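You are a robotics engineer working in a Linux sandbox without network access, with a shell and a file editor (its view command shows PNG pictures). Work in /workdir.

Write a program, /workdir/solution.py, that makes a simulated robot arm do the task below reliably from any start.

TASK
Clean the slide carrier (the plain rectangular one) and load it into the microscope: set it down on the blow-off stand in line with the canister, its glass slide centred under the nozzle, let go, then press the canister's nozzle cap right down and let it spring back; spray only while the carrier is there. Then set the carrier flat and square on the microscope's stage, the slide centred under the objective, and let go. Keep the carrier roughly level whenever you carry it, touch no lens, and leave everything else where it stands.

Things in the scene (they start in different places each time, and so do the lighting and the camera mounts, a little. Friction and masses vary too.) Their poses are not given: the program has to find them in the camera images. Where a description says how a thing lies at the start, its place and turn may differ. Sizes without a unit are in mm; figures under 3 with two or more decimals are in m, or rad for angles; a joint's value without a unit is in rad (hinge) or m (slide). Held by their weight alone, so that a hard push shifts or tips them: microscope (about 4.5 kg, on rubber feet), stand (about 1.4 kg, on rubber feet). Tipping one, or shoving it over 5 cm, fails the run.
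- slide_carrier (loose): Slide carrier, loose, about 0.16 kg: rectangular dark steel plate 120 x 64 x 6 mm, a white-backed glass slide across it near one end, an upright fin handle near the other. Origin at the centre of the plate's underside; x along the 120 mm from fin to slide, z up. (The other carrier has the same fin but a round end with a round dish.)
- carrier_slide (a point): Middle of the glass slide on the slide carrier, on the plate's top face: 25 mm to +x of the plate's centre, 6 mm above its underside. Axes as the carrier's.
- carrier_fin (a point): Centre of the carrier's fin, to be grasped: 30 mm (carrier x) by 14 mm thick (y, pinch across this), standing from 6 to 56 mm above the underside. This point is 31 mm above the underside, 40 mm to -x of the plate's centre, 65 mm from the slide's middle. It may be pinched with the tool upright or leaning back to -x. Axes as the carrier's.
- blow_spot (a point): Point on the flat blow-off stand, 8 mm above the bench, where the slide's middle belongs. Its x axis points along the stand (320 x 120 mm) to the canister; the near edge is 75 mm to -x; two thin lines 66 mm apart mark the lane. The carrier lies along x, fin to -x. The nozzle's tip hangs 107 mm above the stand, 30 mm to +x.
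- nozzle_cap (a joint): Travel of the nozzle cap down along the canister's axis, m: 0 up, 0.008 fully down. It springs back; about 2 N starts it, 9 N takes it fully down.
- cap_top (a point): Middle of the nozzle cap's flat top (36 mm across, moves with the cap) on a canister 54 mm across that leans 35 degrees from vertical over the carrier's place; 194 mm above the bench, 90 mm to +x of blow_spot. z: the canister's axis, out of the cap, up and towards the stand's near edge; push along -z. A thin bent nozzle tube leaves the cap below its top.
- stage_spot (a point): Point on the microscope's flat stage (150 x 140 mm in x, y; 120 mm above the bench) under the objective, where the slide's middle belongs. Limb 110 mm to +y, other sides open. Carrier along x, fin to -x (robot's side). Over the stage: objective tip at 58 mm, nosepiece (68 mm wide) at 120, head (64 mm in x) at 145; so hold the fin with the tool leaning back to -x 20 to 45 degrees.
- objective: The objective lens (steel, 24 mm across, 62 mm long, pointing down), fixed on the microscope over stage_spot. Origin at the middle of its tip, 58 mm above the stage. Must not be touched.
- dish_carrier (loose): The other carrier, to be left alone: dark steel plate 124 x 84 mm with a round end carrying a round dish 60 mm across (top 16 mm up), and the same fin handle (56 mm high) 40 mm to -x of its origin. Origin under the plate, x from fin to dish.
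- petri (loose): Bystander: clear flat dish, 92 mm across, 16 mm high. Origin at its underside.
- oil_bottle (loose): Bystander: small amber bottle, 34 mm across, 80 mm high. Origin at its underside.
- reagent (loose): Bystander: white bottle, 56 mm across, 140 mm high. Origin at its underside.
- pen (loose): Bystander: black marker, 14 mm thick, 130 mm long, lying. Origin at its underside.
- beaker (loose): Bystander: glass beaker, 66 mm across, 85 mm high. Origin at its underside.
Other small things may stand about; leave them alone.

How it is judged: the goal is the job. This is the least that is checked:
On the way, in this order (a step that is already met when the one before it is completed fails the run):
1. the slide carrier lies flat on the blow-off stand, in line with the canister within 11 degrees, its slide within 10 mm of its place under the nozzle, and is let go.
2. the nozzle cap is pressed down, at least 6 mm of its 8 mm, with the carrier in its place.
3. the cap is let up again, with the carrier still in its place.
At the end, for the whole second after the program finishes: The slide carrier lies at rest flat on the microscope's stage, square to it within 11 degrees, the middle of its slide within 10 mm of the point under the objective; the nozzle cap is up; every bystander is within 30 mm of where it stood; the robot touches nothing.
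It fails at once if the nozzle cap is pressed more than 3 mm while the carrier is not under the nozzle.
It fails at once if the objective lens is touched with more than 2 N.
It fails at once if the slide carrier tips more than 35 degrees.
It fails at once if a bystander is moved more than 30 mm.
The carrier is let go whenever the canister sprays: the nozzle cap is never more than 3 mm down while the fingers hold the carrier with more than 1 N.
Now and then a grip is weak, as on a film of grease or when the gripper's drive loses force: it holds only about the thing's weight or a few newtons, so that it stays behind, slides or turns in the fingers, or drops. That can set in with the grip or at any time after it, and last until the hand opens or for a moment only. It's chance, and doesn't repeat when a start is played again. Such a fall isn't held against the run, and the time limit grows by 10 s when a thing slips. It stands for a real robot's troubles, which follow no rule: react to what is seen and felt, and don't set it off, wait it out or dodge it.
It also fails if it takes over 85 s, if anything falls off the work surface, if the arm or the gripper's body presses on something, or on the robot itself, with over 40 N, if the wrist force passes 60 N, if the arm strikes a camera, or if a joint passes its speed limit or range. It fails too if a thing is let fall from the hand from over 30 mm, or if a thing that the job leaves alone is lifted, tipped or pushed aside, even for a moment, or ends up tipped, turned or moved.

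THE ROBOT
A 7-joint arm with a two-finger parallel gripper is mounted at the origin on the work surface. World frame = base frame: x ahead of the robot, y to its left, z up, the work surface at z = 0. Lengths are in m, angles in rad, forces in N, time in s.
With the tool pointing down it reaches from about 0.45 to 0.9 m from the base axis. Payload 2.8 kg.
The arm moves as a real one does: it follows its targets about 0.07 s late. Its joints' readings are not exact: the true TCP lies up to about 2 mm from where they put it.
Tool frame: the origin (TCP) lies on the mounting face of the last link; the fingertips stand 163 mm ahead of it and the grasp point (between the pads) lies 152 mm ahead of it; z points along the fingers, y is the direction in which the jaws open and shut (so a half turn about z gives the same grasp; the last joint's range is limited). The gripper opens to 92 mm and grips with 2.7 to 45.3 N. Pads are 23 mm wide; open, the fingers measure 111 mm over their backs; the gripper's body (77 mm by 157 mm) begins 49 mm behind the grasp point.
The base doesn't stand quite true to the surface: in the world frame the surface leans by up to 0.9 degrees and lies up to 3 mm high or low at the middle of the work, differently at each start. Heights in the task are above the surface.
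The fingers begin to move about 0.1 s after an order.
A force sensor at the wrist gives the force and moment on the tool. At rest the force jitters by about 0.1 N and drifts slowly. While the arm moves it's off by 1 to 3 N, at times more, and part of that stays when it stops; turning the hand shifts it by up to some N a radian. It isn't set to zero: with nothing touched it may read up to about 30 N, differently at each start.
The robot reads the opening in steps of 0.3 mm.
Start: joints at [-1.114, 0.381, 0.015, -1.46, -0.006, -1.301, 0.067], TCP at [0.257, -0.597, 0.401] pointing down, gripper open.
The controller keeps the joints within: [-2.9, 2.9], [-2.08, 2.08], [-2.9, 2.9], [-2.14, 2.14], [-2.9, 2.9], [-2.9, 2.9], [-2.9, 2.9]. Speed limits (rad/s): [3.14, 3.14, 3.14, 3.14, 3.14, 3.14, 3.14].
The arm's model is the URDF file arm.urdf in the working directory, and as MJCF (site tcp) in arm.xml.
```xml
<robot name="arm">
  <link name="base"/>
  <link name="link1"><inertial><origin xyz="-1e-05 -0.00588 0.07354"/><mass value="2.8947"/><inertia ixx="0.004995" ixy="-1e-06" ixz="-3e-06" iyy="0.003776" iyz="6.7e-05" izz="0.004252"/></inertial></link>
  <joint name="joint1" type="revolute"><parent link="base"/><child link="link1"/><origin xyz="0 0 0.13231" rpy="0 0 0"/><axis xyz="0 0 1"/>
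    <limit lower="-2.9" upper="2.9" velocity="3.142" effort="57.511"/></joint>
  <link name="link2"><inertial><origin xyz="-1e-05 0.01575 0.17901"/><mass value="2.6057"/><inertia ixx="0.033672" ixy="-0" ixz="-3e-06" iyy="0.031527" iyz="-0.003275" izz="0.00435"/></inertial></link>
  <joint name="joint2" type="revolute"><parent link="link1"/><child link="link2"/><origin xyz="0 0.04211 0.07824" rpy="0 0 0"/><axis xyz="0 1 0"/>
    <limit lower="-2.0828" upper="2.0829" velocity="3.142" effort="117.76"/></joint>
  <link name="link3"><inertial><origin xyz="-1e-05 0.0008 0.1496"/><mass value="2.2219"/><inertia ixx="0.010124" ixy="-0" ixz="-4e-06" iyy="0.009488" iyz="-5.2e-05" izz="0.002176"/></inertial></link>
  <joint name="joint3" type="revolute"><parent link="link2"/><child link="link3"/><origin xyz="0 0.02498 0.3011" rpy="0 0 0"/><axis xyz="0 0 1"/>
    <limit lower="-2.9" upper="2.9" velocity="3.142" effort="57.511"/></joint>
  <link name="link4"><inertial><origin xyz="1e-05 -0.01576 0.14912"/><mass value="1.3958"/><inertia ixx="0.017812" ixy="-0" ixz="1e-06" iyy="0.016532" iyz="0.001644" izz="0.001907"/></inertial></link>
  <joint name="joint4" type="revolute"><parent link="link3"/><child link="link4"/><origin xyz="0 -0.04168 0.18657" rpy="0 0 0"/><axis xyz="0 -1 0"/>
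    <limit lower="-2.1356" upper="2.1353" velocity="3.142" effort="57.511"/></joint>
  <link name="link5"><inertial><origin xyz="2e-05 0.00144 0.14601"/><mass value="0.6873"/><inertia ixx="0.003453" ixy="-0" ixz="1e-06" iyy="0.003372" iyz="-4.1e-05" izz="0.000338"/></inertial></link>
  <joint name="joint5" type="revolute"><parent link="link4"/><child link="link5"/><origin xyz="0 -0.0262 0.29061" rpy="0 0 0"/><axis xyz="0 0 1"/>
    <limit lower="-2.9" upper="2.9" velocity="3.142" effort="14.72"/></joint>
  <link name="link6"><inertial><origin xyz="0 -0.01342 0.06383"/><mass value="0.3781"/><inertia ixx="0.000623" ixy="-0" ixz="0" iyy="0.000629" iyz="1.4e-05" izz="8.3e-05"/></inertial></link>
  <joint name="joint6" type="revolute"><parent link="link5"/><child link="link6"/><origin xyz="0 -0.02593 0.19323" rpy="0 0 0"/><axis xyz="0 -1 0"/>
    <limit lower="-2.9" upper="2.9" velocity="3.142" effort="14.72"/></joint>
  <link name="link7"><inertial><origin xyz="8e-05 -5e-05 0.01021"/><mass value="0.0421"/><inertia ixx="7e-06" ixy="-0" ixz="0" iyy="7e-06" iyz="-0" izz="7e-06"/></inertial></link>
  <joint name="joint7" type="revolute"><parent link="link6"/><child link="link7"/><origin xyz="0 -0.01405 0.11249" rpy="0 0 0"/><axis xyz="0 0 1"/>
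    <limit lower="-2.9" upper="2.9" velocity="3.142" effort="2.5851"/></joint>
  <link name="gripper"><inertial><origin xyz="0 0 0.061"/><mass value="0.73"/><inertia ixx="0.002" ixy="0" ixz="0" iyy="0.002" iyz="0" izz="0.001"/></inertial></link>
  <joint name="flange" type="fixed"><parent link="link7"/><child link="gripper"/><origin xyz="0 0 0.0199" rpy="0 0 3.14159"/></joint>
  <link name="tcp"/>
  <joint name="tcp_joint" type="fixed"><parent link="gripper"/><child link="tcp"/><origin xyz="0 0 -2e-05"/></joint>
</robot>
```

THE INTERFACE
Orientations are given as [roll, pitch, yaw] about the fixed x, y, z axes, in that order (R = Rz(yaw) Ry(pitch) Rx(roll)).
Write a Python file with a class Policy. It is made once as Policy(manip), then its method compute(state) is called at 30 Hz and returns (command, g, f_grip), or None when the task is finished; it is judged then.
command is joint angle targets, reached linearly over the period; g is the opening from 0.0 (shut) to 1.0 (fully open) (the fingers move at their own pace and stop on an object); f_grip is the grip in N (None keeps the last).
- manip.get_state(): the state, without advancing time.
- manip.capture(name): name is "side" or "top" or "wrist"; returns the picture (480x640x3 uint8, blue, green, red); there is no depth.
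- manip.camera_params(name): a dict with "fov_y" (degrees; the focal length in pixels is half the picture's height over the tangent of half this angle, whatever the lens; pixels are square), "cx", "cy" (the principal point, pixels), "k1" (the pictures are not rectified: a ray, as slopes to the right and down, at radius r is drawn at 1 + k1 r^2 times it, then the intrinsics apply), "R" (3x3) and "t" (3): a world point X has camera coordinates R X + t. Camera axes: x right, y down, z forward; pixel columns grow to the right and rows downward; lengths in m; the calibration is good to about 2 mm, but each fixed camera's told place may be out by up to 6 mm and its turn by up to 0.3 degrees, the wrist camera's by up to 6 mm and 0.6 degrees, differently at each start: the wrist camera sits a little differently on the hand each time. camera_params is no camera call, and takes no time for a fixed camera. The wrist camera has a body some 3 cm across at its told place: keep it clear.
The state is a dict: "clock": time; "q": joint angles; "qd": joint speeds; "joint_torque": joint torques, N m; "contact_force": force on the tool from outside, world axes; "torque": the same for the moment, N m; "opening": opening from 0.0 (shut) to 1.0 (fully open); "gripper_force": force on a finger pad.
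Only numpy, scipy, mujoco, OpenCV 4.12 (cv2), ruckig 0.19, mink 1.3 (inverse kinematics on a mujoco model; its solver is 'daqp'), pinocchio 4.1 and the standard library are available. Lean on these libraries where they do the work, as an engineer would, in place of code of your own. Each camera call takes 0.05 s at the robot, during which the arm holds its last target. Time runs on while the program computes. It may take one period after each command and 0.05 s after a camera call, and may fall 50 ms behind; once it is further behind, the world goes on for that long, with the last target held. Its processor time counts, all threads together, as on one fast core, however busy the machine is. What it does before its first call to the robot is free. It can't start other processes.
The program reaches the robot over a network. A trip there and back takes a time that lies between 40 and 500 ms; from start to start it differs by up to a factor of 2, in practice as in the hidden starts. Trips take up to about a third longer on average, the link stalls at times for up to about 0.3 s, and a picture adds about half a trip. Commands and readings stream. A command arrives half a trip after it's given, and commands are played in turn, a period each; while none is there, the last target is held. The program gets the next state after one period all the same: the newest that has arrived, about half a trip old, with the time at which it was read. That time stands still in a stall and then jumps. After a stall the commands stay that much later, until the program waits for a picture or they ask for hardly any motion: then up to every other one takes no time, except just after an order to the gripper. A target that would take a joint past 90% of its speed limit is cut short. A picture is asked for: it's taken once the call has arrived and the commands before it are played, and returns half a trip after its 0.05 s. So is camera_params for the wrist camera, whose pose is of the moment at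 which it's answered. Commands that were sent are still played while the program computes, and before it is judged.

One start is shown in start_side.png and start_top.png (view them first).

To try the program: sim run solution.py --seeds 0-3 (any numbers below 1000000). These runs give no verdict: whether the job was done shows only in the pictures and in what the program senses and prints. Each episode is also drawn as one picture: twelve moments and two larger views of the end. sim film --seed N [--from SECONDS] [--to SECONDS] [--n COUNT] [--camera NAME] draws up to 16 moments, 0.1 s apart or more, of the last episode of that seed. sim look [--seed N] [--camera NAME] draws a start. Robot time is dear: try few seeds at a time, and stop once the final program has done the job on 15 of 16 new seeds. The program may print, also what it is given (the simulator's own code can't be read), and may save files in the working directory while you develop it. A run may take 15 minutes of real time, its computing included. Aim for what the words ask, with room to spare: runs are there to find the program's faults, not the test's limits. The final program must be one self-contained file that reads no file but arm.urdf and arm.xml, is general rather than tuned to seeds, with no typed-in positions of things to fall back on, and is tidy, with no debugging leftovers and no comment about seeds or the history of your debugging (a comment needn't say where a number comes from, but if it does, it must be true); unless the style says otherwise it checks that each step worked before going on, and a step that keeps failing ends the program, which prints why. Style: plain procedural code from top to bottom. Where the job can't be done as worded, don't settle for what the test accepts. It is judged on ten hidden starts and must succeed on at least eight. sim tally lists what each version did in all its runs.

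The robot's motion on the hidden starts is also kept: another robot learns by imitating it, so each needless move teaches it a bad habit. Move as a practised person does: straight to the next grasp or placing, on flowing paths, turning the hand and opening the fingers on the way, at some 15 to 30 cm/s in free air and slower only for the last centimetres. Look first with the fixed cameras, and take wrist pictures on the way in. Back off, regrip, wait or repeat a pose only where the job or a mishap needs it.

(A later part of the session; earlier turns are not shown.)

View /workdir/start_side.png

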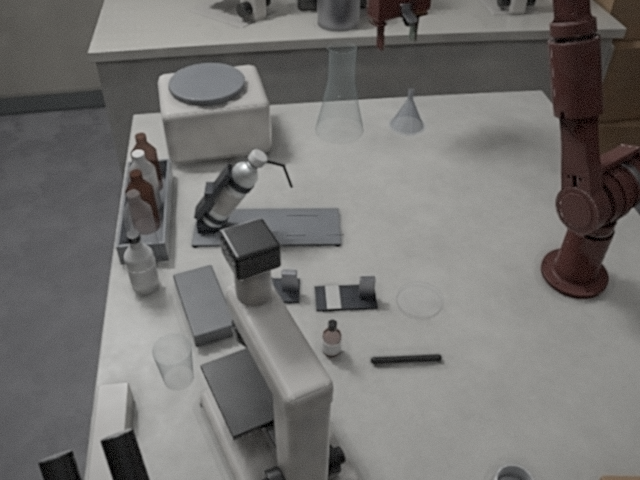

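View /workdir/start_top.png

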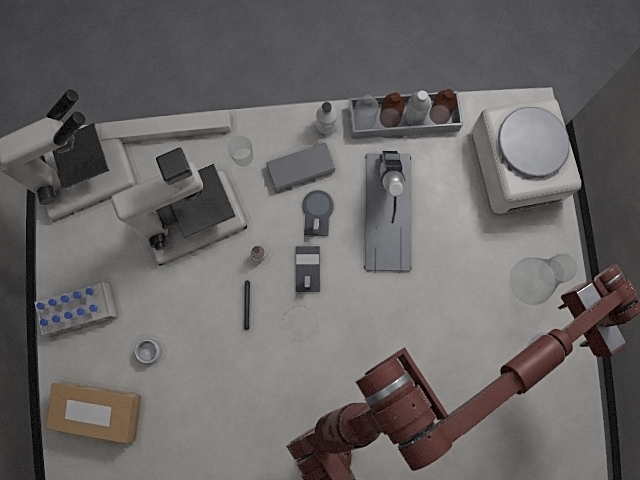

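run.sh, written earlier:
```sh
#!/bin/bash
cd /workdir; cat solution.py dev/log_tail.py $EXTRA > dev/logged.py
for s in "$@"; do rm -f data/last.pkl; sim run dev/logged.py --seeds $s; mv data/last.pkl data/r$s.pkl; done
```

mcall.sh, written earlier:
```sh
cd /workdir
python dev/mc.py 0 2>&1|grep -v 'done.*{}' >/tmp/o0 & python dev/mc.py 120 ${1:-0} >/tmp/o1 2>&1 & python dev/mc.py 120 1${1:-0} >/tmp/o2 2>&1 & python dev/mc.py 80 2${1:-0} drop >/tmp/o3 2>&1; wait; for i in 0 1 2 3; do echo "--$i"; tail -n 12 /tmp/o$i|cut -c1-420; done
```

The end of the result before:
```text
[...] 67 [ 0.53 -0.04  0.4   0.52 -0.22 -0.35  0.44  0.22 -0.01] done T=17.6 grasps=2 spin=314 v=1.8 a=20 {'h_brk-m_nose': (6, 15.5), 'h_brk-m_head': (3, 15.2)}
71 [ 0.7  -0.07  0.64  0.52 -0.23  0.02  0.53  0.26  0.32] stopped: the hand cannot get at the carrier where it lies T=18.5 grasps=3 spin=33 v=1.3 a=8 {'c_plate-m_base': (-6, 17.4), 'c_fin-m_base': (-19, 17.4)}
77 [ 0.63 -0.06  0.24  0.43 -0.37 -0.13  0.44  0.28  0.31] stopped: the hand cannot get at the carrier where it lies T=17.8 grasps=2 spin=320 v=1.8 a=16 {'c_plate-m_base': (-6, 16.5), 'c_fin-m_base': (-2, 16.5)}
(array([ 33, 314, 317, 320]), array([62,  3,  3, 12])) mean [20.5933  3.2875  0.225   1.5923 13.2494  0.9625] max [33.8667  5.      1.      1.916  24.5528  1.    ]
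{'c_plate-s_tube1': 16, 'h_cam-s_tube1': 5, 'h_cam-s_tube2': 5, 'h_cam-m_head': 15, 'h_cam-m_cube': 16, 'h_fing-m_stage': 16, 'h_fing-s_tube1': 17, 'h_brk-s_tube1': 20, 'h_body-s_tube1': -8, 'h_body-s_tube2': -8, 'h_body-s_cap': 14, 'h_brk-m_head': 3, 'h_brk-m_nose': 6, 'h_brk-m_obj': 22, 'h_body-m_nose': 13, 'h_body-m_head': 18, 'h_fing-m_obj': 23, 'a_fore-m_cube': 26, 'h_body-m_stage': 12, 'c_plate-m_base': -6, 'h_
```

```bash
cd /workdir && wc solution.py && sed -n 1,330p solution.py
```

```bash
cd /workdir && sed -n 330,900p solution.py
```

```bash
cd /workdir && cat dev/run.sh dev/log_tail.py dev/tr.py dev/mcall.sh; ls dev; sim tally | tail -20
```

```text
  922  5330 43559 solution.py
"""Blow the slide carrier clean on the stand, then load it into the microscope.

Seeing: edge models of the things are searched for in the top picture and then fitted, picture
by picture, in one Kalman filter that also holds the errors of the cameras and of the bench.
Moving: a hand pose is [x, y, z, yaw, lean, spin, swing]: the grasp point, the heading, the lean
back from upright, the turn about the fingers (0: camera in front, pi: behind), and how far the
elbow is swung out to the left (joint 2 minus joint 3), which lets the wrist come nearer the base.
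Each step of the job is a generator that yields one command per period; job() runs them in order.
"""
from types import SimpleNamespace

import cv2
import mujoco
import numpy as np
import ruckig
from scipy.ndimage import gaussian_filter1d, map_coordinates, minimum_filter1d

cv2.setNumThreads(1)

# ---------------------------------------------------------------- sizes and settings (m, rad, N, s)

PERIOD = 1 / 30
X, Y, Z, YAW, LEAN, SPIN, SWING = range(7)

GRASP_AHEAD, TIPS_AHEAD, FULL_OPENING = 0.152, 0.163, 0.092
SHOULDER, WRIST_BEHIND = np.array([0, 0, 0.2106]), 0.2844
JOINT_LIMITS = np.array([2.88, 2.05, 2.88, 2.125, 2.88, 2.88, 2.88])

STAND_TOP, STAGE_TOP = 0.008, 0.120
PINCH = np.array([-0.037, 0, 0.045])                 # where the fin is held, from the carrier's origin
PINCH_FROM_SPOT = PINCH - [0.025, 0, 0]              # the same, from the point under the slide's middle
CAP = np.array([0.090, 0, 0.194 - STAND_TOP])        # from blow_spot
CAP_LEAN, CAP_TRAVEL, CAP_FORCE = np.radians(35), 0.008, 9.0

# The hand as balls [x, y, z, radius] in the tool's frame: the gripper's body, the bracket on the
# side away from the wrist camera, and the wrist camera.
HAND = np.array([(x, y, z, 0.0) for x in np.linspace(-0.021, 0.021, 5) for y in np.linspace(-0.0785, 0.0785, 17)
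                 for z in np.linspace(0.043, 0.103, 5)]
                + [(-0.056, y, z, 0.0) for y in np.linspace(-0.036, 0.036, 9) for z in np.linspace(0.055, 0.103, 13)]
                + [(0.085, 0.025, 0.021, 0.018)])
HEAD = (-0.033, -0.036, 0.120), (0.033, 0.170, 0.290)    # boxes from stage_spot
STAGE = (-0.075, -0.070, -0.120), (0.075, 0.070, 0.0)

# Ways to hold the fin under the microscope's head, best first: lean, spin, and the carrier's skew
# on the stage. With the camera in front it takes 33 degrees of lean to clear the head. A microscope
# near the base leaves the arm no room for that: then the camera goes behind, and the fin is pinched
# low and far back (by LOW_PINCH) so that the bracket clears the nosepiece.
LOADING_HOLDS = np.radians([(33, 0, 0), (20, 180, 0), (20, 180, 3), (17, 180, 0), (14, 180, 0),
                            (33, 0, -5), (17, 180, 5), (14, 180, 5)])
LOW_PINCH = np.array([-0.014, 0, -0.016])
FAR_SWING, NEAR_SWING = 0.35, 1.85

SPEED, JOINT_SPEED = 0.27, 1.9
CARRY = 0.090                                        # the carrier's underside clears the low bystanders
OPEN, GRIP = 0.44, 24.0
ATTEMPTS = 4

model = mujoco.MjModel.from_xml_path("arm.xml")
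data = mujoco.MjData(model)
robot = SimpleNamespace()                            # the link, the newest state, the last command
scene = SimpleNamespace()                            # the filter's estimate


class Failure(Exception):
    """The job cannot go on."""


class Mishap(Exception):
    """A step went wrong and may be tried again."""


# ---------------------------------------------------------------- frames and kinematics

def frame(x=0.0, y=0.0, z=0.0, rx=0.0, ry=0.0, rz=0.0):
    """The 4x4 transform with this shift and rotation vector."""
    T = np.eye(4)
    T[:3, :3] = cv2.Rodrigues(np.array([rx, ry, rz], float))[0]
    T[:3, 3] = x, y, z
    return T


def apply(T, points):
    return np.asarray(points) @ T[:3, :3].T + T[:3, 3]


def heading(T):
    return np.arctan2(T[1, 0], T[0, 0])


def tool_frame(pose):
    return (frame(*pose[:3], rz=pose[YAW]) @ frame(ry=-pose[LEAN]) @ np.diag([1.0, -1, -1, 1])
            @ frame(z=-GRASP_AHEAD, rz=pose[SPIN]))


def forward(q):
    data.qpos[:] = q
    mujoco.mj_kinematics(model, data)
    T = np.eye(4)
    T[:3, :3], T[:3, 3] = data.site_xmat[0].reshape(3, 3), data.site_xpos[0]
    return T


def inverse(pose, q):
    """The joints for a hand pose by Newton's method from q, or None if it is out of reach."""
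    goal, q = tool_frame(pose), q.copy()
    jacobian = np.zeros((7, 7))
    jacobian[6, 1:3] = 1, -1
    for _ in range(40):
        T = forward(q)
        turn = cv2.Rodrigues(goal[:3, :3] @ T[:3, :3].T)[0].ravel()
        error = np.r_[goal[:3, 3] - T[:3, 3], turn, pose[SWING] - q[1] + q[2]]
        if np.abs(error).max() < 2e-5:
            return q
        mujoco.mj_comPos(model, data)
        mujoco.mj_jacSite(model, data, jacobian[:3], jacobian[3:6], 0)
        step = np.linalg.solve(jacobian.T @ jacobian + 1e-7 * np.eye(7), jacobian.T @ error)
        q += step / max(1.0, np.abs(step).max() / 0.25)
    return None


def reachable(pose, margin=0.02):
    guess = [np.arctan2(pose[Y], pose[X]) + 0.5 * pose[SWING], 0.4 * pose[SWING], -0.6 * pose[SWING],
             -1.9, 0.4 * pose[SWING], -1.0, pose[SPIN] - 0.5]
    q = inverse(pose, np.array(guess))
    return q is not None and q[5] < -0.2 and bool(np.all(np.abs(q) <= JOINT_LIMITS - margin))


def hand_at(T, offset, lean, spin, swing):
    """The hand pose at an offset in frame T, heading along its x axis."""
    return np.r_[apply(T, offset), heading(T), lean, spin, swing]


def shifted(pose, ahead=0.0, left=0.0, up=0.0):
    return np.r_[apply(frame(*pose[:3], rz=pose[YAW]), [ahead, left, up]), pose[3:]]


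def backed_off(pose, distance):
    """The pose drawn back along the fingers."""
    return shifted(pose, ahead=-distance * np.sin(pose[LEAN]), up=distance * np.cos(pose[LEAN]))


def least_swing(pose, most):
    """The pose with its elbow swung out as much further as it takes to reach it, or None."""
    for swing in np.arange(pose[SWING], most + 1e-6, 0.115):
        if reachable(np.r_[pose[:SWING], swing]):
            return np.r_[pose[:SWING], swing]
    return None


# ---------------------------------------------------------------- edge models

def edge(a, b, step, side=0.0):
    """Rows [point, direction, side] along an edge that is darker on its left, seen from above.
    side is the depth of the wall below the edge, whose foot is the outline where the wall shows."""
    a, b = np.array(a, float), np.array(b, float)
    length = np.linalg.norm(b - a)
    count = max(2, round(length / step))
    return np.array([np.r_[a + (b - a) * (i + 0.5) / count, (b - a) / length, side] for i in range(count)])


def rectangle(x0, x1, y0, y1, z, step, side=0.0):
    """The outline of a dark rectangle; with y0 > y1, of a bright one."""
    corners = [(x0, y0, z), (x1, y0, z), (x1, y1, z), (x0, y1, z)]
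    return np.vstack([edge(corners[i - 1], corners[i], step, side) for i in range(4)])


# Each thing's frame: the carrier's at PINCH, the stand's at blow_spot, the microscope's at
# stage_spot, the fingers' (fully open) is the tool's.
FROM_PINCH = np.r_[PINCH, 0, 0, 0, 0]
PLATE = rectangle(-0.060, 0.060, -0.032, 0.032, 0.006, 0.006, side=0.006) - FROM_PINCH
SLIDE = rectangle(0.012, 0.038, 0.030, -0.030, 0.0075, 0.003) - FROM_PINCH
LANES = np.vstack([rectangle(-0.0835, 0.042, y - 0.0008, y + 0.0008, 0.0, 0.008) for y in (-0.033, 0.033)])
EDGES = {
    "carrier": np.vstack([PLATE, SLIDE[SLIDE[:, 3] == 0]]),
    "stand": rectangle(-0.075, 0.245, -0.060, 0.060, 0.0, 0.004, side=0.005),
    "scope": np.vstack([rectangle(-0.075, 0.075, -0.070, 0.070, 0.0, 0.005, side=0.010),
                        rectangle(-0.029, 0.029, -0.029, 0.029, 0.282, 0.006, side=0.030)]),
    "fingers": np.vstack([edge((0.0125, 0.079, 0.1040), (0.0125, 0.061, 0.1045), 0.003),
                          edge((0.0125, 0.0568, 0.108), (0.0125, 0.0530, 0.161), 0.003),
                          edge((0.0125, 0.0525, 0.1625), (0.0125, 0.0495, 0.1625), 0.0006),
                          edge((0.009, 0.0468, 0.163), (-0.009, 0.0468, 0.163), 0.003),
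                          edge((-0.009, -0.0468, 0.163), (0.009, -0.0468, 0.163), 0.003),
                          edge((0.0125, -0.0495, 0.1625), (0.0125, -0.0525, 0.1625), 0.0006),
                          edge((0.0125, -0.0530, 0.161), (0.0125, -0.0559, 0.120), 0.003)]),
}

# Boxes (low corner, high corner) that hide edges behind them: the fin; the nozzle tube, canister
# and holder; the microscope's head, limb, nosepiece, objective and top.
BLOCKS = {
    "carrier": [((-0.020, -0.009, -0.038), (0.014, 0.009, 0.013))],
    "stand": [((0.025, -0.005, 0.100), (0.080, 0.005, 0.180)), ((0.070, -0.030, 0.090), (0.160, 0.030, 0.200)),
              ((0.120, -0.036, 0.002), (0.250, 0.036, 0.160))],
    "scope": [((-0.034, -0.037, 0.143), (0.034, 0.170, 0.200)), ((-0.034, 0.067, -0.020), (0.034, 0.170, 0.150)),
              ((-0.033, -0.018, 0.122), (0.033, 0.018, 0.145)), ((-0.024, -0.032, 0.122), (0.024, 0.032, 0.145)),
              ((-0.012, -0.012, 0.058), (0.012, 0.012, 0.122)), ((-0.024, -0.024, 0.200), (0.024, 0.024, 0.250))],
}
PLATE_BLOCK = (-0.026, -0.035, -0.0445), (0.100, 0.035, -0.037)


# ---------------------------------------------------------------- seeing

PARTS = {name: slice(6 * i, 6 * i + 6) for i, name in
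         enumerate(["top", "side", "wrist", "arm", "bench", "stand", "scope", "carrier"])}


def believe(part, values, spread):
    """Forget what was known of a part's pose and start again from these values."""
    span = PARTS[part]
    scene.x[span] = values
    scene.cov[span, :] = scene.cov[:, span] = 0
    scene.cov[span, span] = np.diag(np.square(spread))


def start_scene():
    scene.x, scene.cov = np.zeros(6 * len(PARTS)), np.eye(6 * len(PARTS))
    scene.middle, scene.hold = np.zeros(3), None
    for camera, turn in (("top", 0.003), ("side", 0.003), ("wrist", 0.005)):
        believe(camera, 0, [0.0035] * 3 + [turn] * 3)
    believe("bench", 0, [1e-5, 1e-5, 0.002, 0.008, 0.008, 1e-5])
    scene.lens = {camera: robot.link.camera_params(camera) for camera in ("top", "side", "wrist")}
    scene.told = {}
    for camera, lens in scene.lens.items():
        scene.told[camera] = np.eye(4)
        scene.told[camera][:3] = np.c_[lens["R"], lens["t"]]
    scene.told["wrist"] = scene.told["wrist"] @ forward(robot.link.get_state()["q"])


def photograph(camera):
    image = robot.link.capture(camera)
    robot.state = robot.link.get_state()
    grey = cv2.cvtColor(image, cv2.COLOR_BGR2GRAY).astype(np.float32)
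    believe("arm", 0, [0.0007] * 3 + [0.0012] * 3)
    return SimpleNamespace(camera=camera, grey=cv2.GaussianBlur(grey, (0, 0), 0.9) + 20,
                           tool=forward(robot.state["q"]), opening=robot.state["opening"])


def where(thing, x=None, view=None):
    """A thing's frame in the world. A held carrier's values are relative to its ideal place in the hand."""
    x = scene.x if x is None else x
    if thing == "fingers":
        return view.tool @ frame(*x[PARTS["arm"]])
    if thing == "bench":
        return frame(*scene.middle) @ frame(*x[PARTS["bench"]]) @ frame(*-scene.middle)
    if thing == "carrier" and scene.hold is not None:
        return where("fingers", x, view) @ scene.hold @ frame(*x[PARTS[thing]])
    return where("bench", x) @ frame(*x[PARTS[thing]])


def world_to_camera(view, x):
    T = frame(*x[PARTS[view.camera]]) @ scene.told[view.camera]
    return T @ np.linalg.inv(where("fingers", x, view)) if view.camera == "wrist" else T


def project(view, points):
    """Pixels of points in camera coordinates; points far outside the view go far outside the picture."""
    lens = scene.lens[view.camera]
    slopes = points[..., :2] / np.maximum(points[..., 2:], 1e-3)
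    radius2 = np.minimum(np.sum(slopes ** 2, -1, keepdims=True), 1.0)
    focal = view.grey.shape[0] / 2 / np.tan(np.radians(lens["fov_y"]) / 2)
    return slopes * (1 + lens["k1"] * radius2) * focal + [lens["cx"], lens["cy"]]


def edges_of(thing, view):
    """The edges to fit. Only the wrist camera resolves the lane lines and the slide's ends, and on
    the stand or the stage the plate's own outline is lost among other dark things."""
    if view.camera == "wrist" and thing == "stand":
        return np.vstack([EDGES["stand"], LANES])
    if view.camera == "wrist" and thing == "carrier":
        on_dark = scene.hold is None and surface_under(where("carrier"))[0] != "bench"
        return SLIDE if on_dark else np.vstack([PLATE, SLIDE])
    return EDGES[thing]


def search(view, rows, around, spans, turns, cell):
    """Best (score from 0 to 1, frame) for edges slid up to spans (x, y) and turned in the plane of a frame."""
    half = int(np.linalg.norm(rows[:, :2], axis=1).max() / cell) + 1
    nx, ny = (int(span / cell) for span in spans)
    xs, ys = np.meshgrid(*(np.arange(-n - half, n + half + 1, dtype=np.float32) * cell for n in (nx, ny)))
    to_camera = world_to_camera(view, scene.x) @ around
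    levels = []
    for z in np.unique(rows[:, 2].round(2)):
        level = rows[rows[:, 2].round(2) == z]
        grid = np.dstack([xs, ys, np.full_like(xs, level[:, 2].mean())])
        pixels = project(view, apply(to_camera, grid)).astype(np.float32)
        flat = cv2.remap(view.grey, pixels, None, cv2.INTER_LINEAR, borderMode=cv2.BORDER_REPLICATE)
        flat = np.log(cv2.GaussianBlur(flat, (0, 0), 1.0))
        slope = np.dstack([cv2.Sobel(flat, -1, 1, 0), cv2.Sobel(flat, -1, 0, 1)])
        levels.append((slope / (np.linalg.norm(slope, axis=2, keepdims=True) + 0.2), level))
    best = (-1.0, None)
    for turn in turns:
        spun, score = frame(rz=turn), 0.0
        for slope, level in levels:
            cells = np.rint(apply(spun, level[:, :3])[:, :2] / cell).astype(int) + half
            along = apply(spun, level[:, 3:6])
            (left, low), (right, high) = cells.min(0), cells.max(0) + 1
            pattern = np.zeros((high - low, right - left, 2), np.float32)
            np.add.at(pattern, (cells[:, 1] - low, cells[:, 0] - left), np.c_[along[:, 1], -along[:, 0]])
            score += cv2.matchTemplate(slope[low:high + 2 * ny, left:right + 2 * nx], pattern, cv2.TM_CCORR)
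        _, peak, _, (i, j) = cv2.minMaxLoc(score)
        if peak / len(rows) > best[0]:
            best = peak / len(rows), around @ frame((i - nx) * cell, (j - ny) * cell, rz=turn)
    return best


def hidden(view, thing, x, eye, points):
    """Which world points of a thing lie behind a block or the hand, seen from the eye."""
    blocks = [(where(owner, x, view), box) for owner, boxes in BLOCKS.items() for box in boxes]
    if thing != "carrier":
        blocks.append((where("carrier", x, view), PLATE_BLOCK))
    jaw = view.opening * FULL_OPENING / 2
    blocks.append((view.tool, ((-0.041, -0.080, -0.150), (0.041, 0.080, 0.068))))
    for finger in (view.tool @ frame(y=jaw), view.tool @ frame(y=-jaw, rz=np.pi)):
        blocks += [(finger, ((-0.014, -0.001, 0.100), (0.014, 0.012, 0.165))),
                   (finger, ((-0.014, 0.0, 0.060), (0.014, 0.040, 0.106)))]
    behind = np.zeros(len(points), bool)
    for T, box in blocks:
        to_block = np.linalg.inv(T)
        start, ends = apply(to_block, eye), apply(to_block, points)
        cuts = (np.array(box)[:, None] - start) / (ends - start + 1e-12)
        enter, leave = cuts.min(0).max(1), cuts.max(0).min(1)
        behind |= (enter < leave) & (enter < 1) & (leave > 0)
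    return behind


def match_edges(view, thing, x, reach):
    """Model points, edge normals and the pixels within reach where the picture shows those edges."""
    rows, T, to_camera = edges_of(thing, view), where(thing, x, view), world_to_camera(view, x)
    eye = np.linalg.inv(to_camera)[:3, 3]
    points, along = rows[:, :3].copy(), rows[:, 3:6]
    wall_shows = np.cross(along, apply(np.linalg.inv(T), eye) - points)[:, 2] < 0
```

```text
    wall_shows = np.cross(along, apply(np.linalg.inv(T), eye) - points)[:, 2] < 0
    points[:, 2] -= rows[:, 6] * wall_shows
    pixels = project(view, apply(to_camera @ T, points))
    tangents = project(view, apply(to_camera @ T, points + 1e-4 * along)) - pixels
    tangents /= np.linalg.norm(tangents, axis=1, keepdims=True)
    normals = np.c_[-tangents[:, 1], tangents[:, 0]]
    seen = np.all((pixels > 6) & (pixels < np.array(view.grey.shape[::-1]) - 7), 1)
    if thing != "fingers":
        seen &= ~hidden(view, thing, x, eye, apply(T, points))
    offsets = np.arange(-reach - 1, reach + 1.1, 0.5)
    probes = (pixels[:, None, None] + offsets[:, None, None] * normals[:, None, None]
              + np.array([-1.5, 0, 1.5])[:, None] * tangents[:, None, None])
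    profile = map_coordinates(view.grey, [probes[..., 1], probes[..., 0]], order=1, mode="nearest").mean(2)
    rise = (profile[:, 4:] - profile[:, :-4]) / 2
    peak = rise.argmax(1)
    inner = np.clip(peak, 1, rise.shape[1] - 2)
    before, top, after = (rise[np.arange(len(rise)), inner + k] for k in (-1, 0, 1))
    shift = offsets[inner + 2] + 0.25 * (before - after) / np.minimum(before - 2 * top + after, -1e-6)
    good = seen & (peak == inner) & (top > 0.025 * profile.mean(1))
    return points[good], normals[good], (pixels + shift[:, None] * normals)[good], seen.sum()


def fit(view, things, reaches, start=None):
    """Update the filter with a picture. Returns each thing's share of visible edge that fits."""
    x = scene.x.copy() if start is None else start.copy()
    prior, noise = np.linalg.inv(scene.cov), 1.5 if view.camera == "wrist" else 4.0
    parts = [view.camera, "bench", "arm"] + [thing for thing in things if thing in PARTS]
    free = np.concatenate([np.r_[PARTS[part]] for part in parts])
    for reach in reaches:
        matches = {thing: match_edges(view, thing, x, reach) for thing in things}

        def misses(x):
            to_camera = world_to_camera(view, x)
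            return [np.sum((project(view, apply(to_camera @ where(thing, x, view), points)) - found) * normals, 1)
                    for thing, (points, normals, found, _) in matches.items()]

        miss = np.concatenate(misses(x))
        jacobian = np.zeros((len(miss), len(x)))
        for i in free:
            jacobian[:, i] = (np.concatenate(misses(x + 1e-6 * np.eye(len(x))[i])) - miss) / 1e-6
        step = np.zeros(len(x))
        for tolerance in np.geomspace(reach, 0.6, 6):
            weights = 1 / (1 + ((miss + jacobian @ step) / tolerance) ** 2) / noise ** 2
            information = prior + jacobian.T * weights @ jacobian
            step = np.linalg.solve(information, prior @ (scene.x - x) - jacobian.T @ (weights * miss))
        x += step
    scene.x, scene.cov = x, np.linalg.inv(information)
    return {thing: np.sum(np.abs(miss) < 1.5) / max(matches[thing][3], 10) for thing, miss in zip(things, misses(x))}


def calibrate_wrist():
    """Find how the wrist camera sits on the hand from the outline of the open fingers."""
    if fit(photograph("wrist"), ["fingers"], (24, 10, 4, 2))["fingers"] < 0.5:
        raise Failure("the wrist camera does not show the fingers where they should be")


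def survey():
    """Find the stand, the microscope and the carrier in the top picture."""
    view = photograph("top")
    for thing, height, turn, least in (("stand", STAND_TOP, 48, 0.4), ("scope", STAGE_TOP, 48, 0.4),
                                       ("carrier", PINCH[2], 76, 0.55)):
        score, T = search(view, EDGES[thing], frame(0.55, 0, height), (0.3, 0.5),
                          np.radians(np.arange(-turn, turn + 1, 4)), 0.005)
        if score < least:
            raise Failure(f"cannot find the {thing} in the top picture")
        believe(thing, [*T[:3, 3], 0, 0, heading(T)], [0.03, 0.03, 2e-4, 1e-3, 1e-3, 0.1])
        scene.middle += np.r_[T[:2, 3], 0] / 3
    fit(view, ["stand", "scope", "carrier"], (3, 2, 2))
    for thing in ("stand", "scope", "carrier"):      # shadows shift the outlines a little
        scene.cov[PARTS[thing], PARTS[thing]] += np.diag(np.square([0.002, 0.002, 0, 0, 0, 0.012]))


def surfaces():
    """The flat places the carrier can lie on: name, frame, and extent (low, high) in that frame."""
    return [("scope", where("scope"), ((-0.075, -0.070), (0.075, 0.070))),
            ("stand", where("stand"), ((-0.075, -0.060), (0.245, 0.060))),
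            ("bench", where("bench"), ((-9, -9), (9, 9)))]


def surface_under(T):
    """The name and frame of the highest surface under the middle of a carrier whose frame is T."""
    for name, surface, (low, high) in surfaces():
        middle = apply(np.linalg.inv(surface) @ T, [0.025, 0, 0])[:2]
        if np.all(middle > low) and np.all(middle < high):
            return name, surface


def over_surface():
    """The name of the surface under the held carrier."""
    return surface_under(frame(*robot.pose[:3], rz=robot.pose[YAW]))[0]


def believe_lying(T, spread):
    """Take the carrier to lie at about T on the surface below it."""
    height = {"scope": STAGE_TOP, "stand": STAND_TOP, "bench": 0.0}[surface_under(T)[0]]
    on_bench = np.linalg.inv(where("bench")) @ T
    scene.hold = None
    believe("carrier", [*on_bench[:2, 3], height + PINCH[2], 0, 0, heading(on_bench)], spread)


def see_lying_carrier(others=()):
    """Refine, with a wrist picture, the pose of a carrier that lies about where it is thought to."""
    view, expected = photograph("wrist"), where("carrier")
    rows = EDGES["carrier"] if surface_under(expected)[0] == "bench" else SLIDE
    eye = np.linalg.inv(world_to_camera(view, scene.x))[:3, 3]
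    rows = rows[~hidden(view, "carrier", scene.x, eye, apply(expected, rows[:, :3]))]
    starts, before = [scene.x], (scene.x, scene.cov)
    if len(rows) > 10:
        _, T = search(view, rows, expected, (0.024, 0.024), np.radians([-6, -3, 0, 3, 6]), 0.002)
        on_bench, searched = np.linalg.inv(where("bench")) @ T, scene.x.copy()
        searched[PARTS["carrier"]][[0, 1, 5]] = *on_bench[:2, 3], heading(on_bench)
        starts.insert(1 if others else 0, searched)
    for start in starts:
        if fit(view, ["carrier", *others], (10, 5, 2), start)["carrier"] > 0.6:
            return
        scene.x, scene.cov = before
    raise Mishap("the carrier does not lie where it should")


def see_held_carrier(target):
    """Measure, with a wrist picture, how the carrier sits in the fingers and where its target is."""
    view = photograph("wrist")
    ideal = view.tool @ scene.hold
    believe("carrier", 0, [0.004, 0.0005, 0.004, 0.004, 0.1, 0.006])
    for droop in np.radians(np.arange(0, 56, 5)):
        score, T = search(view, EDGES["carrier"], ideal @ frame(ry=droop), (0.016, 0.004), [0.0], 0.002)
        if droop == 0 or score > best + 0.02:
            best, start = score, scene.x.copy()
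            start[PARTS["carrier"]] = *(np.linalg.inv(ideal) @ T)[:3, 3], 0, droop, 0
    shares = fit(view, ["carrier", target], (18, 9, 4, 2), start)
    if not holding():
        raise Mishap("the carrier slipped out of the fingers")
    if shares["carrier"] < 0.3:
        raise Failure("cannot see how the carrier sits in the fingers")
    if shares[target] < 0.15:
        raise Failure(f"the wrist camera does not show the {target} where the top camera did")


def find_lost_carrier():
    """Search every surface around the hand for the carrier, with one camera after another."""
    turns = np.radians(np.arange(-75, 76, 5))
    for camera, cell in (("wrist", 0.003), ("top", 0.004), ("side", 0.004)):
        view, found = photograph(camera), []
        for name, surface, _ in surfaces():
            below = apply(np.linalg.inv(surface), robot.pose[:3])
            around = surface @ frame(*below[:2], PINCH[2], rz=robot.pose[YAW] - heading(surface))
            score, T = search(view, SLIDE if name == "scope" else EDGES["carrier"], around, (0.2, 0.2), turns, cell)
            if surface_under(T)[0] == name:
                found.append((score, T))
        score, T = max(found, key=lambda hit: hit[0], default=(0, None))
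        if score > 0.5:
            believe_lying(T, [0.02, 0.02, 0.003, 0.05, 0.05, 0.1])
            fit(view, ["carrier"], (6, 3, 2))
            return
    raise Failure("the carrier was lost and no camera shows it")


def miss_from(spot):
    """How far the slide's middle is from a spot, and how far the carrier is turned."""
    T = np.linalg.inv(where(spot)) @ where("carrier")
    return np.linalg.norm(apply(T, -PINCH_FROM_SPOT)), abs(heading(T))


# ---------------------------------------------------------------- moving

def command():
    return robot.q, robot.opening, GRIP


def rounded(waypoints, radius):
    """Poses at small steps along the waypoints, with the corners rounded."""
    waypoints = np.array(waypoints)
    scale = np.array([1, 1, 1, 0.1, 0.1, 0.05, 0.05])
    marks = np.r_[0, np.cumsum(np.linalg.norm(np.diff(waypoints, axis=0) * scale, axis=1) + 1e-6)]
    steps = np.linspace(0, marks[-1], max(30, int(marks[-1] / 0.004)))
    path = np.column_stack([np.interp(steps, marks, column) for column in waypoints.T])
    pad = len(path) - 1
    mirrored = np.pad(path, ((pad, pad), (0, 0)), "reflect", reflect_type="odd")
    return gaussian_filter1d(mirrored, min(radius / steps[1], pad / 4), axis=0)[pad:-pad]


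def joint_path(path):
    joints = [robot.q]
    for pose in path[1:]:
        q = inverse(pose, joints[-1])
        if q is None or np.any(np.abs(q) > JOINT_LIMITS) or np.abs(q - joints[-1]).max() > 0.5:
            raise Failure(f"the arm cannot reach {np.round(pose[:3], 3)} on its way")
        joints.append(q)
    return np.array(joints)


def timetable(path, joints, speed, creep, creep_speed):
    """When each pose is passed at the speeds allowed: slower in bends, creeping over the last stretch."""
    steps = np.diff(path[:, :3], axis=0)
    lengths = np.linalg.norm(steps, axis=1) + 1e-9
    bends = np.linalg.norm(np.gradient(steps / lengths[:, None], axis=0), axis=1) / np.maximum(lengths, 1e-3)
    speeds = np.minimum(speed, np.sqrt(1.2 / (bends + 1e-6)))
    speeds = gaussian_filter1d(minimum_filter1d(speeds, 7), 3)
    to_go = np.cumsum(lengths[::-1])[::-1] - lengths / 2
    speeds = np.minimum(speeds, np.sqrt(creep_speed ** 2 + 0.6 * np.maximum(to_go - creep, 0)))
    turning = gaussian_filter1d(np.abs(np.diff(joints, axis=0)).max(1), 1.5) / JOINT_SPEED
    return np.r_[0, np.cumsum(((lengths / speeds) ** 4 + turning ** 4) ** 0.25)], to_go


def move(waypoints, speed=SPEED, radius=0.02, creep=0.0, creep_speed=SPEED, until=None, opening=None):
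    """One flowing move through the waypoints. It stops early, and returns True, once until() holds;
    opening(pose) sets the fingers on the way. It raises Mishap if a held carrier is lost."""
    path = rounded([robot.pose, *waypoints], radius)
    joints = joint_path(path)
    times, to_go = timetable(path, joints, speed, creep, creep_speed)
    easing, now, then = ruckig.Ruckig(1, PERIOD), ruckig.InputParameter(1), ruckig.OutputParameter(1)
    now.target_position, now.max_velocity, now.max_acceleration, now.max_jerk = [times[-1]], [1.0], [3.2], [22.0]
    stopped = lost = False
    running = True
    while running:
        running = easing.update(now, then) == ruckig.Result.Working
        then.pass_to_input(now)
        time = then.new_position[0]
        robot.pose, robot.q = (np.array([np.interp(time, times, column) for column in table.T])
                               for table in (path, joints))
        if opening:
            robot.opening = opening(robot.pose)
        yield command()
        lost = lost or (scene.hold is not None and not holding())
        if not stopped and (lost or (until and until())):
            stopped = True
            now.control_interface = ruckig.ControlInterface.Velocity
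            if np.interp(time, times[1:], to_go) < creep:
                running = False
    if lost:
        raise Mishap("the carrier slipped out of the fingers")
    return stopped


def wait(condition, longest):
    """Hold still until the condition is met; returns whether it was in time."""
    for _ in range(round(longest / PERIOD)):
        if condition():
            return True
        yield command()
    return False


def holding():
    return 0.009 < robot.state["opening"] * FULL_OPENING < 0.019


def force_along(direction):
    return float(np.dot(robot.state["contact_force"], direction))


def open_fingers():
    """Let go; with the camera behind, wide enough for it to see the slide past the fingers."""
    robot.opening = 0.85 if robot.pose[SPIN] > 3 else OPEN
    if not (yield from wait(lambda: robot.state["opening"] > robot.opening - 0.1, 3.0)):
        raise Failure("the fingers do not open")


# ---------------------------------------------------------------- routes

def within_reach(pose, margin=0.02):
    """The pose, or if the arm cannot take it, the nearest one further from the base or with more swing."""
    if reachable(pose, margin):
        return pose
    wrist = backed_off(pose, WRIST_BEHIND)[:2]
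    outwards, swing = np.r_[0.008 * wrist / np.linalg.norm(wrist), np.zeros(5)], np.r_[np.zeros(6), 0.04]
    tries = (pose + n * step for n in range(1, 20) for step in (outwards, swing))
    return next((tried for tried in tries if room_from(HEAD, tried) > 0.007 and reachable(tried, margin)), pose)


def around_base(start, end):
    """Waypoints from start to end, bowed outwards where a straight line would come too near the base."""
    return [within_reach(pose) for pose in np.linspace(start, end, 6)[1:-1]] + [end]


def room_from(box, pose):
    """How far the gripper's body and the wrist camera are from a box on the microscope."""
    points = apply(np.linalg.inv(where("scope")) @ tool_frame(pose), HAND[:, :3])
    return np.min(np.linalg.norm(points - np.clip(points, *box), axis=1) - HAND[:, 3])


def way_off_stage(rest):
    """Poses from just above the carrier's place on the stage to beside the stage, or None. Where a
    straight way would take the wrist too near the base, the hand turns to swing past the head."""
    raised = shifted(rest, ahead=-0.003, up=0.014)
    way, ahead, turn, room = [raised], 0.0, 0.0, min(0.012, room_from(HEAD, raised) - 0.0005)
    changes = sorted(((more, further) for more in np.radians(np.arange(0, 21, 4))
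                      for further in np.arange(-0.012, 0.041, 0.004)), key=lambda c: 0.1 * c[0] + abs(c[1]))
    for left in np.arange(-0.025, -0.26, -0.025):
        for more, further in changes:
            pose = shifted(raised, ahead + further, left)
            pose[YAW] += turn + more
            if room_from(HEAD, pose) > room and reachable(pose):
                break
        else:
            return None
        way.append(pose)
        ahead, turn = ahead + further, turn + more
        if left + 0.105 * np.sin(turn) + 0.032 * np.cos(turn) < -0.088:
            return way
    return None


def past_canister(start, end):
    """A waypoint that keeps the hand beside the canister until it is behind the nozzle, if one is needed."""
    stand, gate = where("stand"), np.array([-0.030, 0.130])
    a, b = (apply(np.linalg.inv(stand), pose[:3]) for pose in (start, end))
    if a[0] < gate[0] or abs(a[1]) < 0.06:
        return []
    gate[1] *= np.sign(a[1])
    if abs(a[1]) > abs(gate[1]) and np.interp(abs(gate[1]), np.abs([b[1], a[1]]), [b[0], a[0]]) < gate[0]:
        return []
    share = np.linalg.norm(gate - a[:2]) / (np.linalg.norm(gate - a[:2]) + np.linalg.norm(gate - b[:2]))
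    pose = start + share * (end - start)
    pose[:2] = apply(stand, [*gate, 0])[:2]
    return [pose]


def out_of_stand(start):
    """Waypoints that take the held carrier out from under the nozzle and the hand up over the cap."""
    stand = where("stand")[:3, :3]
    return [within_reach(np.r_[start[:3] + stand @ offset, start[3:]])
            for offset in ((0, 0, 0.045), (0.015, 0.055, 0.080), (0.045, 0.115, 0.150))]


# ---------------------------------------------------------------- steps

def at_fin(T, lean, spin, swing):
    """The hand's pose that pinches the fin of a carrier whose frame is T."""
    return hand_at(T, LOW_PINCH * spin / np.pi, lean, spin, swing)


def upright_lean():
    """The lean for the way to the stand: nearly upright, so the gripper's body stays above the bystanders."""
    for lean in np.radians([5, 1, -3, -7]):
        if reachable(hand_at(where("stand"), PINCH_FROM_SPOT - [0.012, 0, 0], lean, 0.0, NEAR_SWING)):
            return lean
    raise Failure("the stand is too near the base for the arm")


def plan_loading():
    """The hand's pose for setting the carrier on the stage."""
    for lean, spin, skew in LOADING_HOLDS:
        for swing in np.arange(NEAR_SWING, 3.25, 0.195):
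            rest = at_fin(where("scope") @ frame(rz=skew) @ frame(*PINCH_FROM_SPOT), lean, spin, swing)
            if reachable(rest, 0.022) and way_off_stage(rest):
                return rest
    raise Failure("the arm cannot reach the stage with the hand leaning back")


def clear_grasp(lean, spin):
    """The hand's pose at the fin, set off sideways if the gripper's body would graze the stage."""
    on_bench = surface_under(where("carrier"))[0] == "bench"
    for aside in (0.0, -0.004, -0.008, -0.012):
        pose = shifted(at_fin(where("carrier"), lean, spin, FAR_SWING if on_bench else max(NEAR_SWING, robot.pose[SWING])), left=aside)
        if min(room_from(STAGE, pose), room_from(HEAD, pose)) > 0.006:
            pose = least_swing(pose, 3.3)
            if pose is not None:
                return pose
    raise Failure("the hand cannot get at the carrier where it lies")


def pinch():
    robot.opening = 0.0
    firm = yield from wait(lambda: robot.state["gripper_force"] > GRIP / 2 and robot.state["opening"] < 0.25, 1.2)
    if not (firm and holding()):
        raise Mishap("the fingers did not get a firm hold of the fin")
    scene.hold = np.linalg.inv(tool_frame(at_fin(np.eye(4), *robot.pose[LEAN:])))
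    believe("carrier", 0, [0.002] * 6)


def pick_up(lean, spin):
    """Grasp the lying carrier; unless the fingers are at the fin already, look at it from above first."""
    grasp = clear_grasp(lean, spin)
    if np.linalg.norm(grasp[:3] - robot.pose[:3]) > 0.015 or abs(spin - robot.pose[SPIN]) > 0.1:
        over = within_reach(shifted(grasp, up=0.040 if surface_under(where("carrier"))[0] == "scope" else 0.100))
        height = max(robot.pose[Z], over[Z])
        way = [np.r_[pose[:2], height, pose[3:]] for pose in (robot.pose, robot.pose + 0.8 * (over - robot.pose))]
        robot.opening = OPEN + 0.1
        yield from move([*map(within_reach, way), over], radius=0.04)
        see_lying_carrier()
        grasp = clear_grasp(lean, spin)
    if np.abs(grasp - robot.pose).max() > 1e-3:
        yield from move([grasp])
    yield from pinch()


def hand_for(T, swing):
    """The hand pose that puts the held carrier's spot (the point under the slide's middle) at frame T."""
    held = scene.x[PARTS["carrier"]]
    ideal = T @ frame(*PINCH_FROM_SPOT, rz=-held[5]) @ frame(*-held[:3])
    return at_fin(ideal, robot.pose[LEAN], robot.pose[SPIN], swing)


def set_down(waypoints, speed=SPEED):
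    """Move along the waypoints, feel for the surface at the last, and let go."""
    rest, up = waypoints[-1], np.array([0, 0, 1.0])
    free = [force_along(up)]

    def touched():
        if robot.pose[Z] > rest[Z] + 0.002:
            free.append(force_along(up))
        return force_along(up) > min(np.median(free[-5:]) + 2.7, free[0] + 15.0)

    felt = yield from move([*waypoints[:-1], shifted(rest, up=-0.007)], speed, radius=0.009,
                           creep=0.010, creep_speed=0.008, until=touched)
    if not (felt or (yield from wait(touched, 0.5))):
        raise Failure("found no surface to set the carrier on")
    believe_lying(forward(robot.q) @ scene.hold @ frame(*scene.x[PARTS["carrier"]]),
                  [0.008, 0.004, 0.0005, 0.005, 0.005, 0.03])
    yield from open_fingers()


def in_place(spot):
    distance, turn = miss_from(spot)
    return distance < 0.006 and turn < np.radians(8)


def check_placed(spot):
    see_lying_carrier([spot])
    distance, turn = miss_from(spot)
    print(f"carrier on the {spot}: {1000 * distance:.1f} mm and {np.degrees(turn):.1f} degrees off")
    if not in_place(spot):
        raise Mishap(f"the carrier is not in its place on the {spot}")


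def carry_to_stand(place):
    """Carry the held carrier over a place (a frame relative to blow_spot), look, and set it down there."""
    rest = hand_for(where("stand") @ place, NEAR_SWING)
    if over_surface() == "stand":
        way = [shifted(robot.pose, up=0.018), shifted(rest, up=0.018)]
    else:
        lifted, level = shifted(robot.pose, up=CARRY + 0.005), shifted(rest, up=CARRY - STAND_TOP)
        way = [lifted]
        for corner in [*past_canister(lifted, level), level]:
            way += around_base(way[-1], corner)
        way[-1] = shifted(rest, up=0.060)
    yield from move(way)
    see_held_carrier("stand")
    yield from set_down([hand_for(where("stand") @ place, NEAR_SWING)])


def way_to_cap(fin, touching):
    """Waypoints from the fin up past the nozzle tube to a point on the cap's axis."""
    past_tube = hand_at(where("stand"), (0.0, 0, 0.210), max(np.radians(20), fin[LEAN]),
                        0.3 * fin[SPIN] + 0.7 * touching[SPIN], NEAR_SWING)
    return [shifted(fin, ahead=0.004, up=0.070), past_tube, backed_off(touching, 0.040)]


def spray(then):
    """From the fin to the cap, push it right down with the shut fingertips, let it spring back, and
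    return to the fin in the pose 'then'. The force along the cap's axis tells how the cap moves."""
    touching = backed_off(hand_at(where("stand"), CAP, CAP_LEAN, then[SPIN] / 2, NEAR_SWING), TIPS_AHEAD - GRASP_AHEAD)
    axis, clear_of_fin = tool_frame(touching)[:3, 2], robot.pose[Z] + 0.040
    free, pushes = [force_along(-axis)], [(-0.005, 0.0)]

    def push():
        offset = apply(forward(robot.state["q"]), [0, 0, GRASP_AHEAD]) - touching[:3]
        if offset @ axis < -0.004 or np.linalg.norm(offset) > 0.025:
            free.append(force_along(-axis))
            return 0.0
        pushes.append((offset @ axis, force_along(-axis) - np.median(free[-5:])))
        return pushes[-1][1]

    yield from move([*way_to_cap(robot.pose, touching), backed_off(touching, -CAP_TRAVEL - 0.007)],
                    radius=0.014, creep=CAP_TRAVEL + 0.011, creep_speed=0.012,
                    until=lambda: push() > CAP_FORCE + 2,
                    opening=lambda pose: 0.0 if pose[Z] > clear_of_fin else OPEN)
    yield from wait(lambda: push() > CAP_FORCE + 7, 0.25)
    bottom, force = pushes[-1]
    travel = bottom - max(depth for depth, felt in pushes if felt < 1.5)
    print(f"cap pressed {1000 * travel:.1f} mm with {force:.1f} N")

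    pushes.clear()
    yield from move([*way_to_cap(then, touching)[::-1], then], radius=0.014, until=lambda: push() > 40.0,
                    opening=lambda pose: OPEN if np.linalg.norm(pose[:3] - touching[:3]) > 0.02 else 0.0)
    if travel < CAP_TRAVEL - 0.0015 or force < CAP_FORCE:
        raise Mishap("the nozzle cap did not go right down")
    if max((felt for depth, felt in pushes if 0.001 < bottom - depth < 0.005), default=CAP_FORCE) < 1.5:
        raise Mishap("the nozzle cap did not spring back")


def clean_slide():
    """Put the carrier under the nozzle and spray. Returns the hand's pose for loading the microscope."""
    if not in_place("stand"):
        yield from pick_up(upright_lean(), 0.0)
        yield from carry_to_stand(np.eye(4))
        check_placed("stand")
    loading = plan_loading()
    yield from spray(first_grasp(loading))
    return loading


def regrip_place(loading):
    """The least turn of the carrier on the stand at which the arm reaches the fin with the loading lean."""
    for turn in np.radians(np.arange(0, 81, 5)):
        place = frame(-0.020, -0.005, rz=turn) @ frame(0.020)
        if reachable(at_fin(where("stand") @ place @ frame(*PINCH_FROM_SPOT), *loading[LEAN:SWING], NEAR_SWING), 0.035):
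            return place
    raise Failure("the arm cannot reach the fin on the stand with the hand leaning back")


def first_grasp(loading):
    """The hand's pose at the fin on the stand: with the loading lean, or else as near to it as can be."""
    for lean in np.arange(loading[LEAN], -0.25, -0.05):
        pose = at_fin(where("carrier"), lean, loading[SPIN], NEAR_SWING)
        if reachable(pose):
            return pose
    raise Failure("the carrier lies too near the base for the arm")


def carry_to_stage(loading):
    """Carry the held carrier beside the stage, look, bring it in under the objective and set it down."""
    skew = loading[YAW] - heading(where("scope"))
    if over_surface() == "scope":
        way_in = [shifted(robot.pose, up=0.015), shifted(loading, ahead=-0.003, up=0.015)]
        yield from move(way_in[:1])
    else:
        way, way_in = out_of_stand(robot.pose), way_off_stage(loading)[::-1]
        yield from move(way + around_base(way[-1], shifted(way_in[0], up=0.010)))
    see_held_carrier("scope")
    rest = hand_for(where("scope") @ frame(rz=skew), loading[SWING])
    sag = 0.09 * np.sin(max(scene.x[PARTS["carrier"]][4] - 0.05, 0.0))
    way = [shifted(pose + rest - loading, up=sag) for pose in (way_in if sag else way_in[1:])]
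    yield from set_down([within_reach(pose, 0.005) for pose in way] + [rest], 0.13)


def load_microscope(loading):
    """Where the loading lean is out of reach on the stand, turn the carrier there and regrip first."""
    surface = surface_under(where("carrier"))[0]
    if surface == "bench":
        yield from pick_up(np.radians(5), 0.0)
        yield from carry_to_stand(regrip_place(loading))
    elif surface == "stand" and (grasp := first_grasp(loading))[LEAN] < loading[LEAN]:
        yield from pick_up(grasp[LEAN], grasp[SPIN])
        rest = hand_for(where("stand") @ regrip_place(loading), NEAR_SWING)
        yield from set_down([shifted(robot.pose, up=0.018), shifted(rest, up=0.018), rest])
    yield from pick_up(loading[LEAN], loading[SPIN])
    yield from carry_to_stage(loading)
    check_placed("scope")


def recover():
    """Open the hand and find out where the carrier lies now."""
    dropped, scene.hold = scene.hold is not None, None
    yield from open_fingers()
    if not dropped:
        try:
            return see_lying_carrier()
        except Mishap:
            yield from move([within_reach(shifted(robot.pose, up=0.040))])
    yield from wait(lambda: False, 0.3)
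    find_lost_carrier()


def insist(step, *arguments):
    for _ in range(ATTEMPTS):
        try:
            return (yield from step(*arguments))
        except Mishap as mishap:
            print(f"{step.__name__}: {mishap}")
            yield from recover()
    raise Failure(f"{step.__name__} went wrong {ATTEMPTS} times")


def job():
    start_scene()
    calibrate_wrist()
    survey()
    loading = yield from insist(clean_slide)
    yield from insist(load_microscope, loading)
```

```text
#!/bin/bash
cd /workdir; cat solution.py dev/log_tail.py $EXTRA > dev/logged.py
for s in "$@"; do rm -f data/last.pkl; sim run dev/logged.py --seeds $s; mv data/last.pkl data/r$s.pkl; done

# ---- dev logging
import pickle as _pk, time as _tm
_LOG={'st':[],'pics':[],'params':{}}
class _Link:
    def __init__(s,m): s.m=m
    def get_state(s): return s.m.get_state()
    def camera_params(s,c):
        p=s.m.camera_params(c);_LOG['params'][c]=p;return p
    def capture(s,c):
        im=s.m.capture(c);_LOG['pics'].append(dict(cam=c,im=im,st=s.m.get_state(),n=len(_LOG['st']),before={k:(v.copy() if hasattr(v,'copy') else v) for k,v in vars(scene).items()},pose=getattr(robot,'pose',None)));return im
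_fit,_search=fit,search
def fit(view,things,*a):
    r=_fit(view,things,*a);_LOG['pics'][-1]['after']={k:(v.copy() if hasattr(v,'copy') else v) for k,v in vars(scene).items()};_LOG['pics'][-1]['things']=things
    print(f"  {robot.state['clock']:.2f} fit",view.camera,{k:round(float(v),2) for k,v in r.items()},*([np.round(scene.x[PARTS['carrier']]*1000,1)] if scene.hold is not None else []));return r
_P=Policy
class Policy(_P):
    def __init__(s,m): super().__init__(_Link(m))
    def compute(s,st):
        t=_tm.process_time()
        try: r=super().compute(st)
        except Exception:
            import traceback;print(traceback.format_exc());r=None
        _LOG['st'].append((st,r,getattr(robot,'pose',None),_tm.process_time()-t,scene.hold is not None))
        if r is None:
            print('  bench',np.round(scene.x[PARTS['bench']]*1000,1),'wrist',np.round(scene.x[PARTS['wrist']]*1000,1),'pose',np.round(robot.pose,2))
            _pk.dump(_LOG,open('/workdir/data/last.pkl','wb'))
        return r
import sys;sys.path.insert(0,'/workdir')
from u import *
import solution as S
def plot(series,t,H=210,W=1800):
    out=[]
    for name,Y in series:
        Y=np.array(Y,float).reshape(len(t),-1);im=np.full((H,W,3),255,np.uint8);lo,hi=Y.min(),Y.max()+1e-9
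        for s in range(int(t[-1])+1):
            c=int(s/t[-1]*(W-1));cv2.line(im,(c,0),(c,H),(225,225,225));cv2.putText(im,str(s),(c,H-3),0,.4,(0,0,0))
        for k,y in enumerate(Y.T):
            cv2.polylines(im,[np.c_[t/t[-1]*(W-1),(H-15)-(y-lo)/(hi-lo)*(H-30)].astype(np.int32)],False,[(0,0,255),(0,150,0),(255,0,0),(0,0,0),(200,0,200),(0,160,220),(160,160,0)][k])
        cv2.putText(im,f'{name} [{lo:.3f},{hi:.3f}]',(5,12),0,.5,(0,0,0));out.append(im)
    return np.vstack(out)
if __name__=='__main__':
    L=pickle.load(open(f'data/r{sys.argv[1]}.pkl','rb'));st=[s[0] for s in L['st']];t=np.array([s['clock'] for s in st])
    T=[S.forward(s['q']) for s in st];P=np.array([S.apply(x,[0,0,.152]) for x in T]);F=np.array([s['contact_force'] for s in st]);Mo=np.array([s['torque'] for s in st])
    v=np.linalg.norm(np.gradient(P,axis=0),axis=1)/np.maximum(np.gradient(t),1/30)
    cv2.imwrite('pics/b.png',plot([('P',P),('v',v),('F',F-F[0]),('M',Mo-Mo[0]),('open',[[s['opening'],s['gripper_force']/30] for s in st]),('q',[s['q'] for s in st])],t))
    print('cpu',[(round(t[i],1),round(s[3],2)) for i,s in enumerate(L['st']) if s[3]>.025])
    for a,b in zip(sys.argv[2::2],sys.argv[3::2]):
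        for i in np.where((t>float(a))&(t<float(b)))[0]: print(f'{t[i]:.3f}',(P[i]*1000).round(1),(L['st'][i][2][:3]*1000).round(1),(F[i]-F[0]).round(1),(Mo[i]-Mo[0]).round(3),round(st[i]['opening']*92,1),round(st[i]['gripper_force'],1))
cd /workdir
python dev/mc.py 0 2>&1|grep -v 'done.*{}' >/tmp/o0 & python dev/mc.py 120 ${1:-0} >/tmp/o1 2>&1 & python dev/mc.py 120 1${1:-0} >/tmp/o2 2>&1 & python dev/mc.py 80 2${1:-0} drop >/tmp/o3 2>&1; wait; for i in 0 1 2 3; do echo "--$i"; tail -n 12 /tmp/o$i|cut -c1-420; done
a.py
b.py
c.py
c2.py
coarse.py
ed.py
f.py
f2.py
grab.py
h.py
log_tail.py
logged.py
mc.py
mcall.sh
mont.py
pose.py
reach.py
reach2.py
reach3.py
reach4.py
replay.py
run.sh
show.py
t1.py
tr.py
u.py
z.py
z2.py
version 1, dev/grab.py: 2 runs, on seeds 0-1; peak wrist force 0 N, highest fall 0 mm, largest shift of a thing to be left alone 0 mm
version 2, dev/grab.py: 22 runs, on seeds 2-23; peak wrist force 0 N, highest fall 0 mm, largest shift of a thing to be left alone 0 mm
version 3, dev/logged.py: 1 runs, on seeds 4; peak wrist force 14 N, highest fall 0 mm, largest shift of a thing to be left alone 0 mm
version 4, dev/logged.py: 2 runs, on seeds 2-3; peak wrist force 29 N, highest fall 1 mm, largest shift of a thing to be left alone 0 mm
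version 5, dev/pose.py: 1 runs, on seeds 1; peak wrist force 1 N, highest fall 0 mm, largest shift of a thing to be left alone 0 mm
The program as it stands hasn't run.
```

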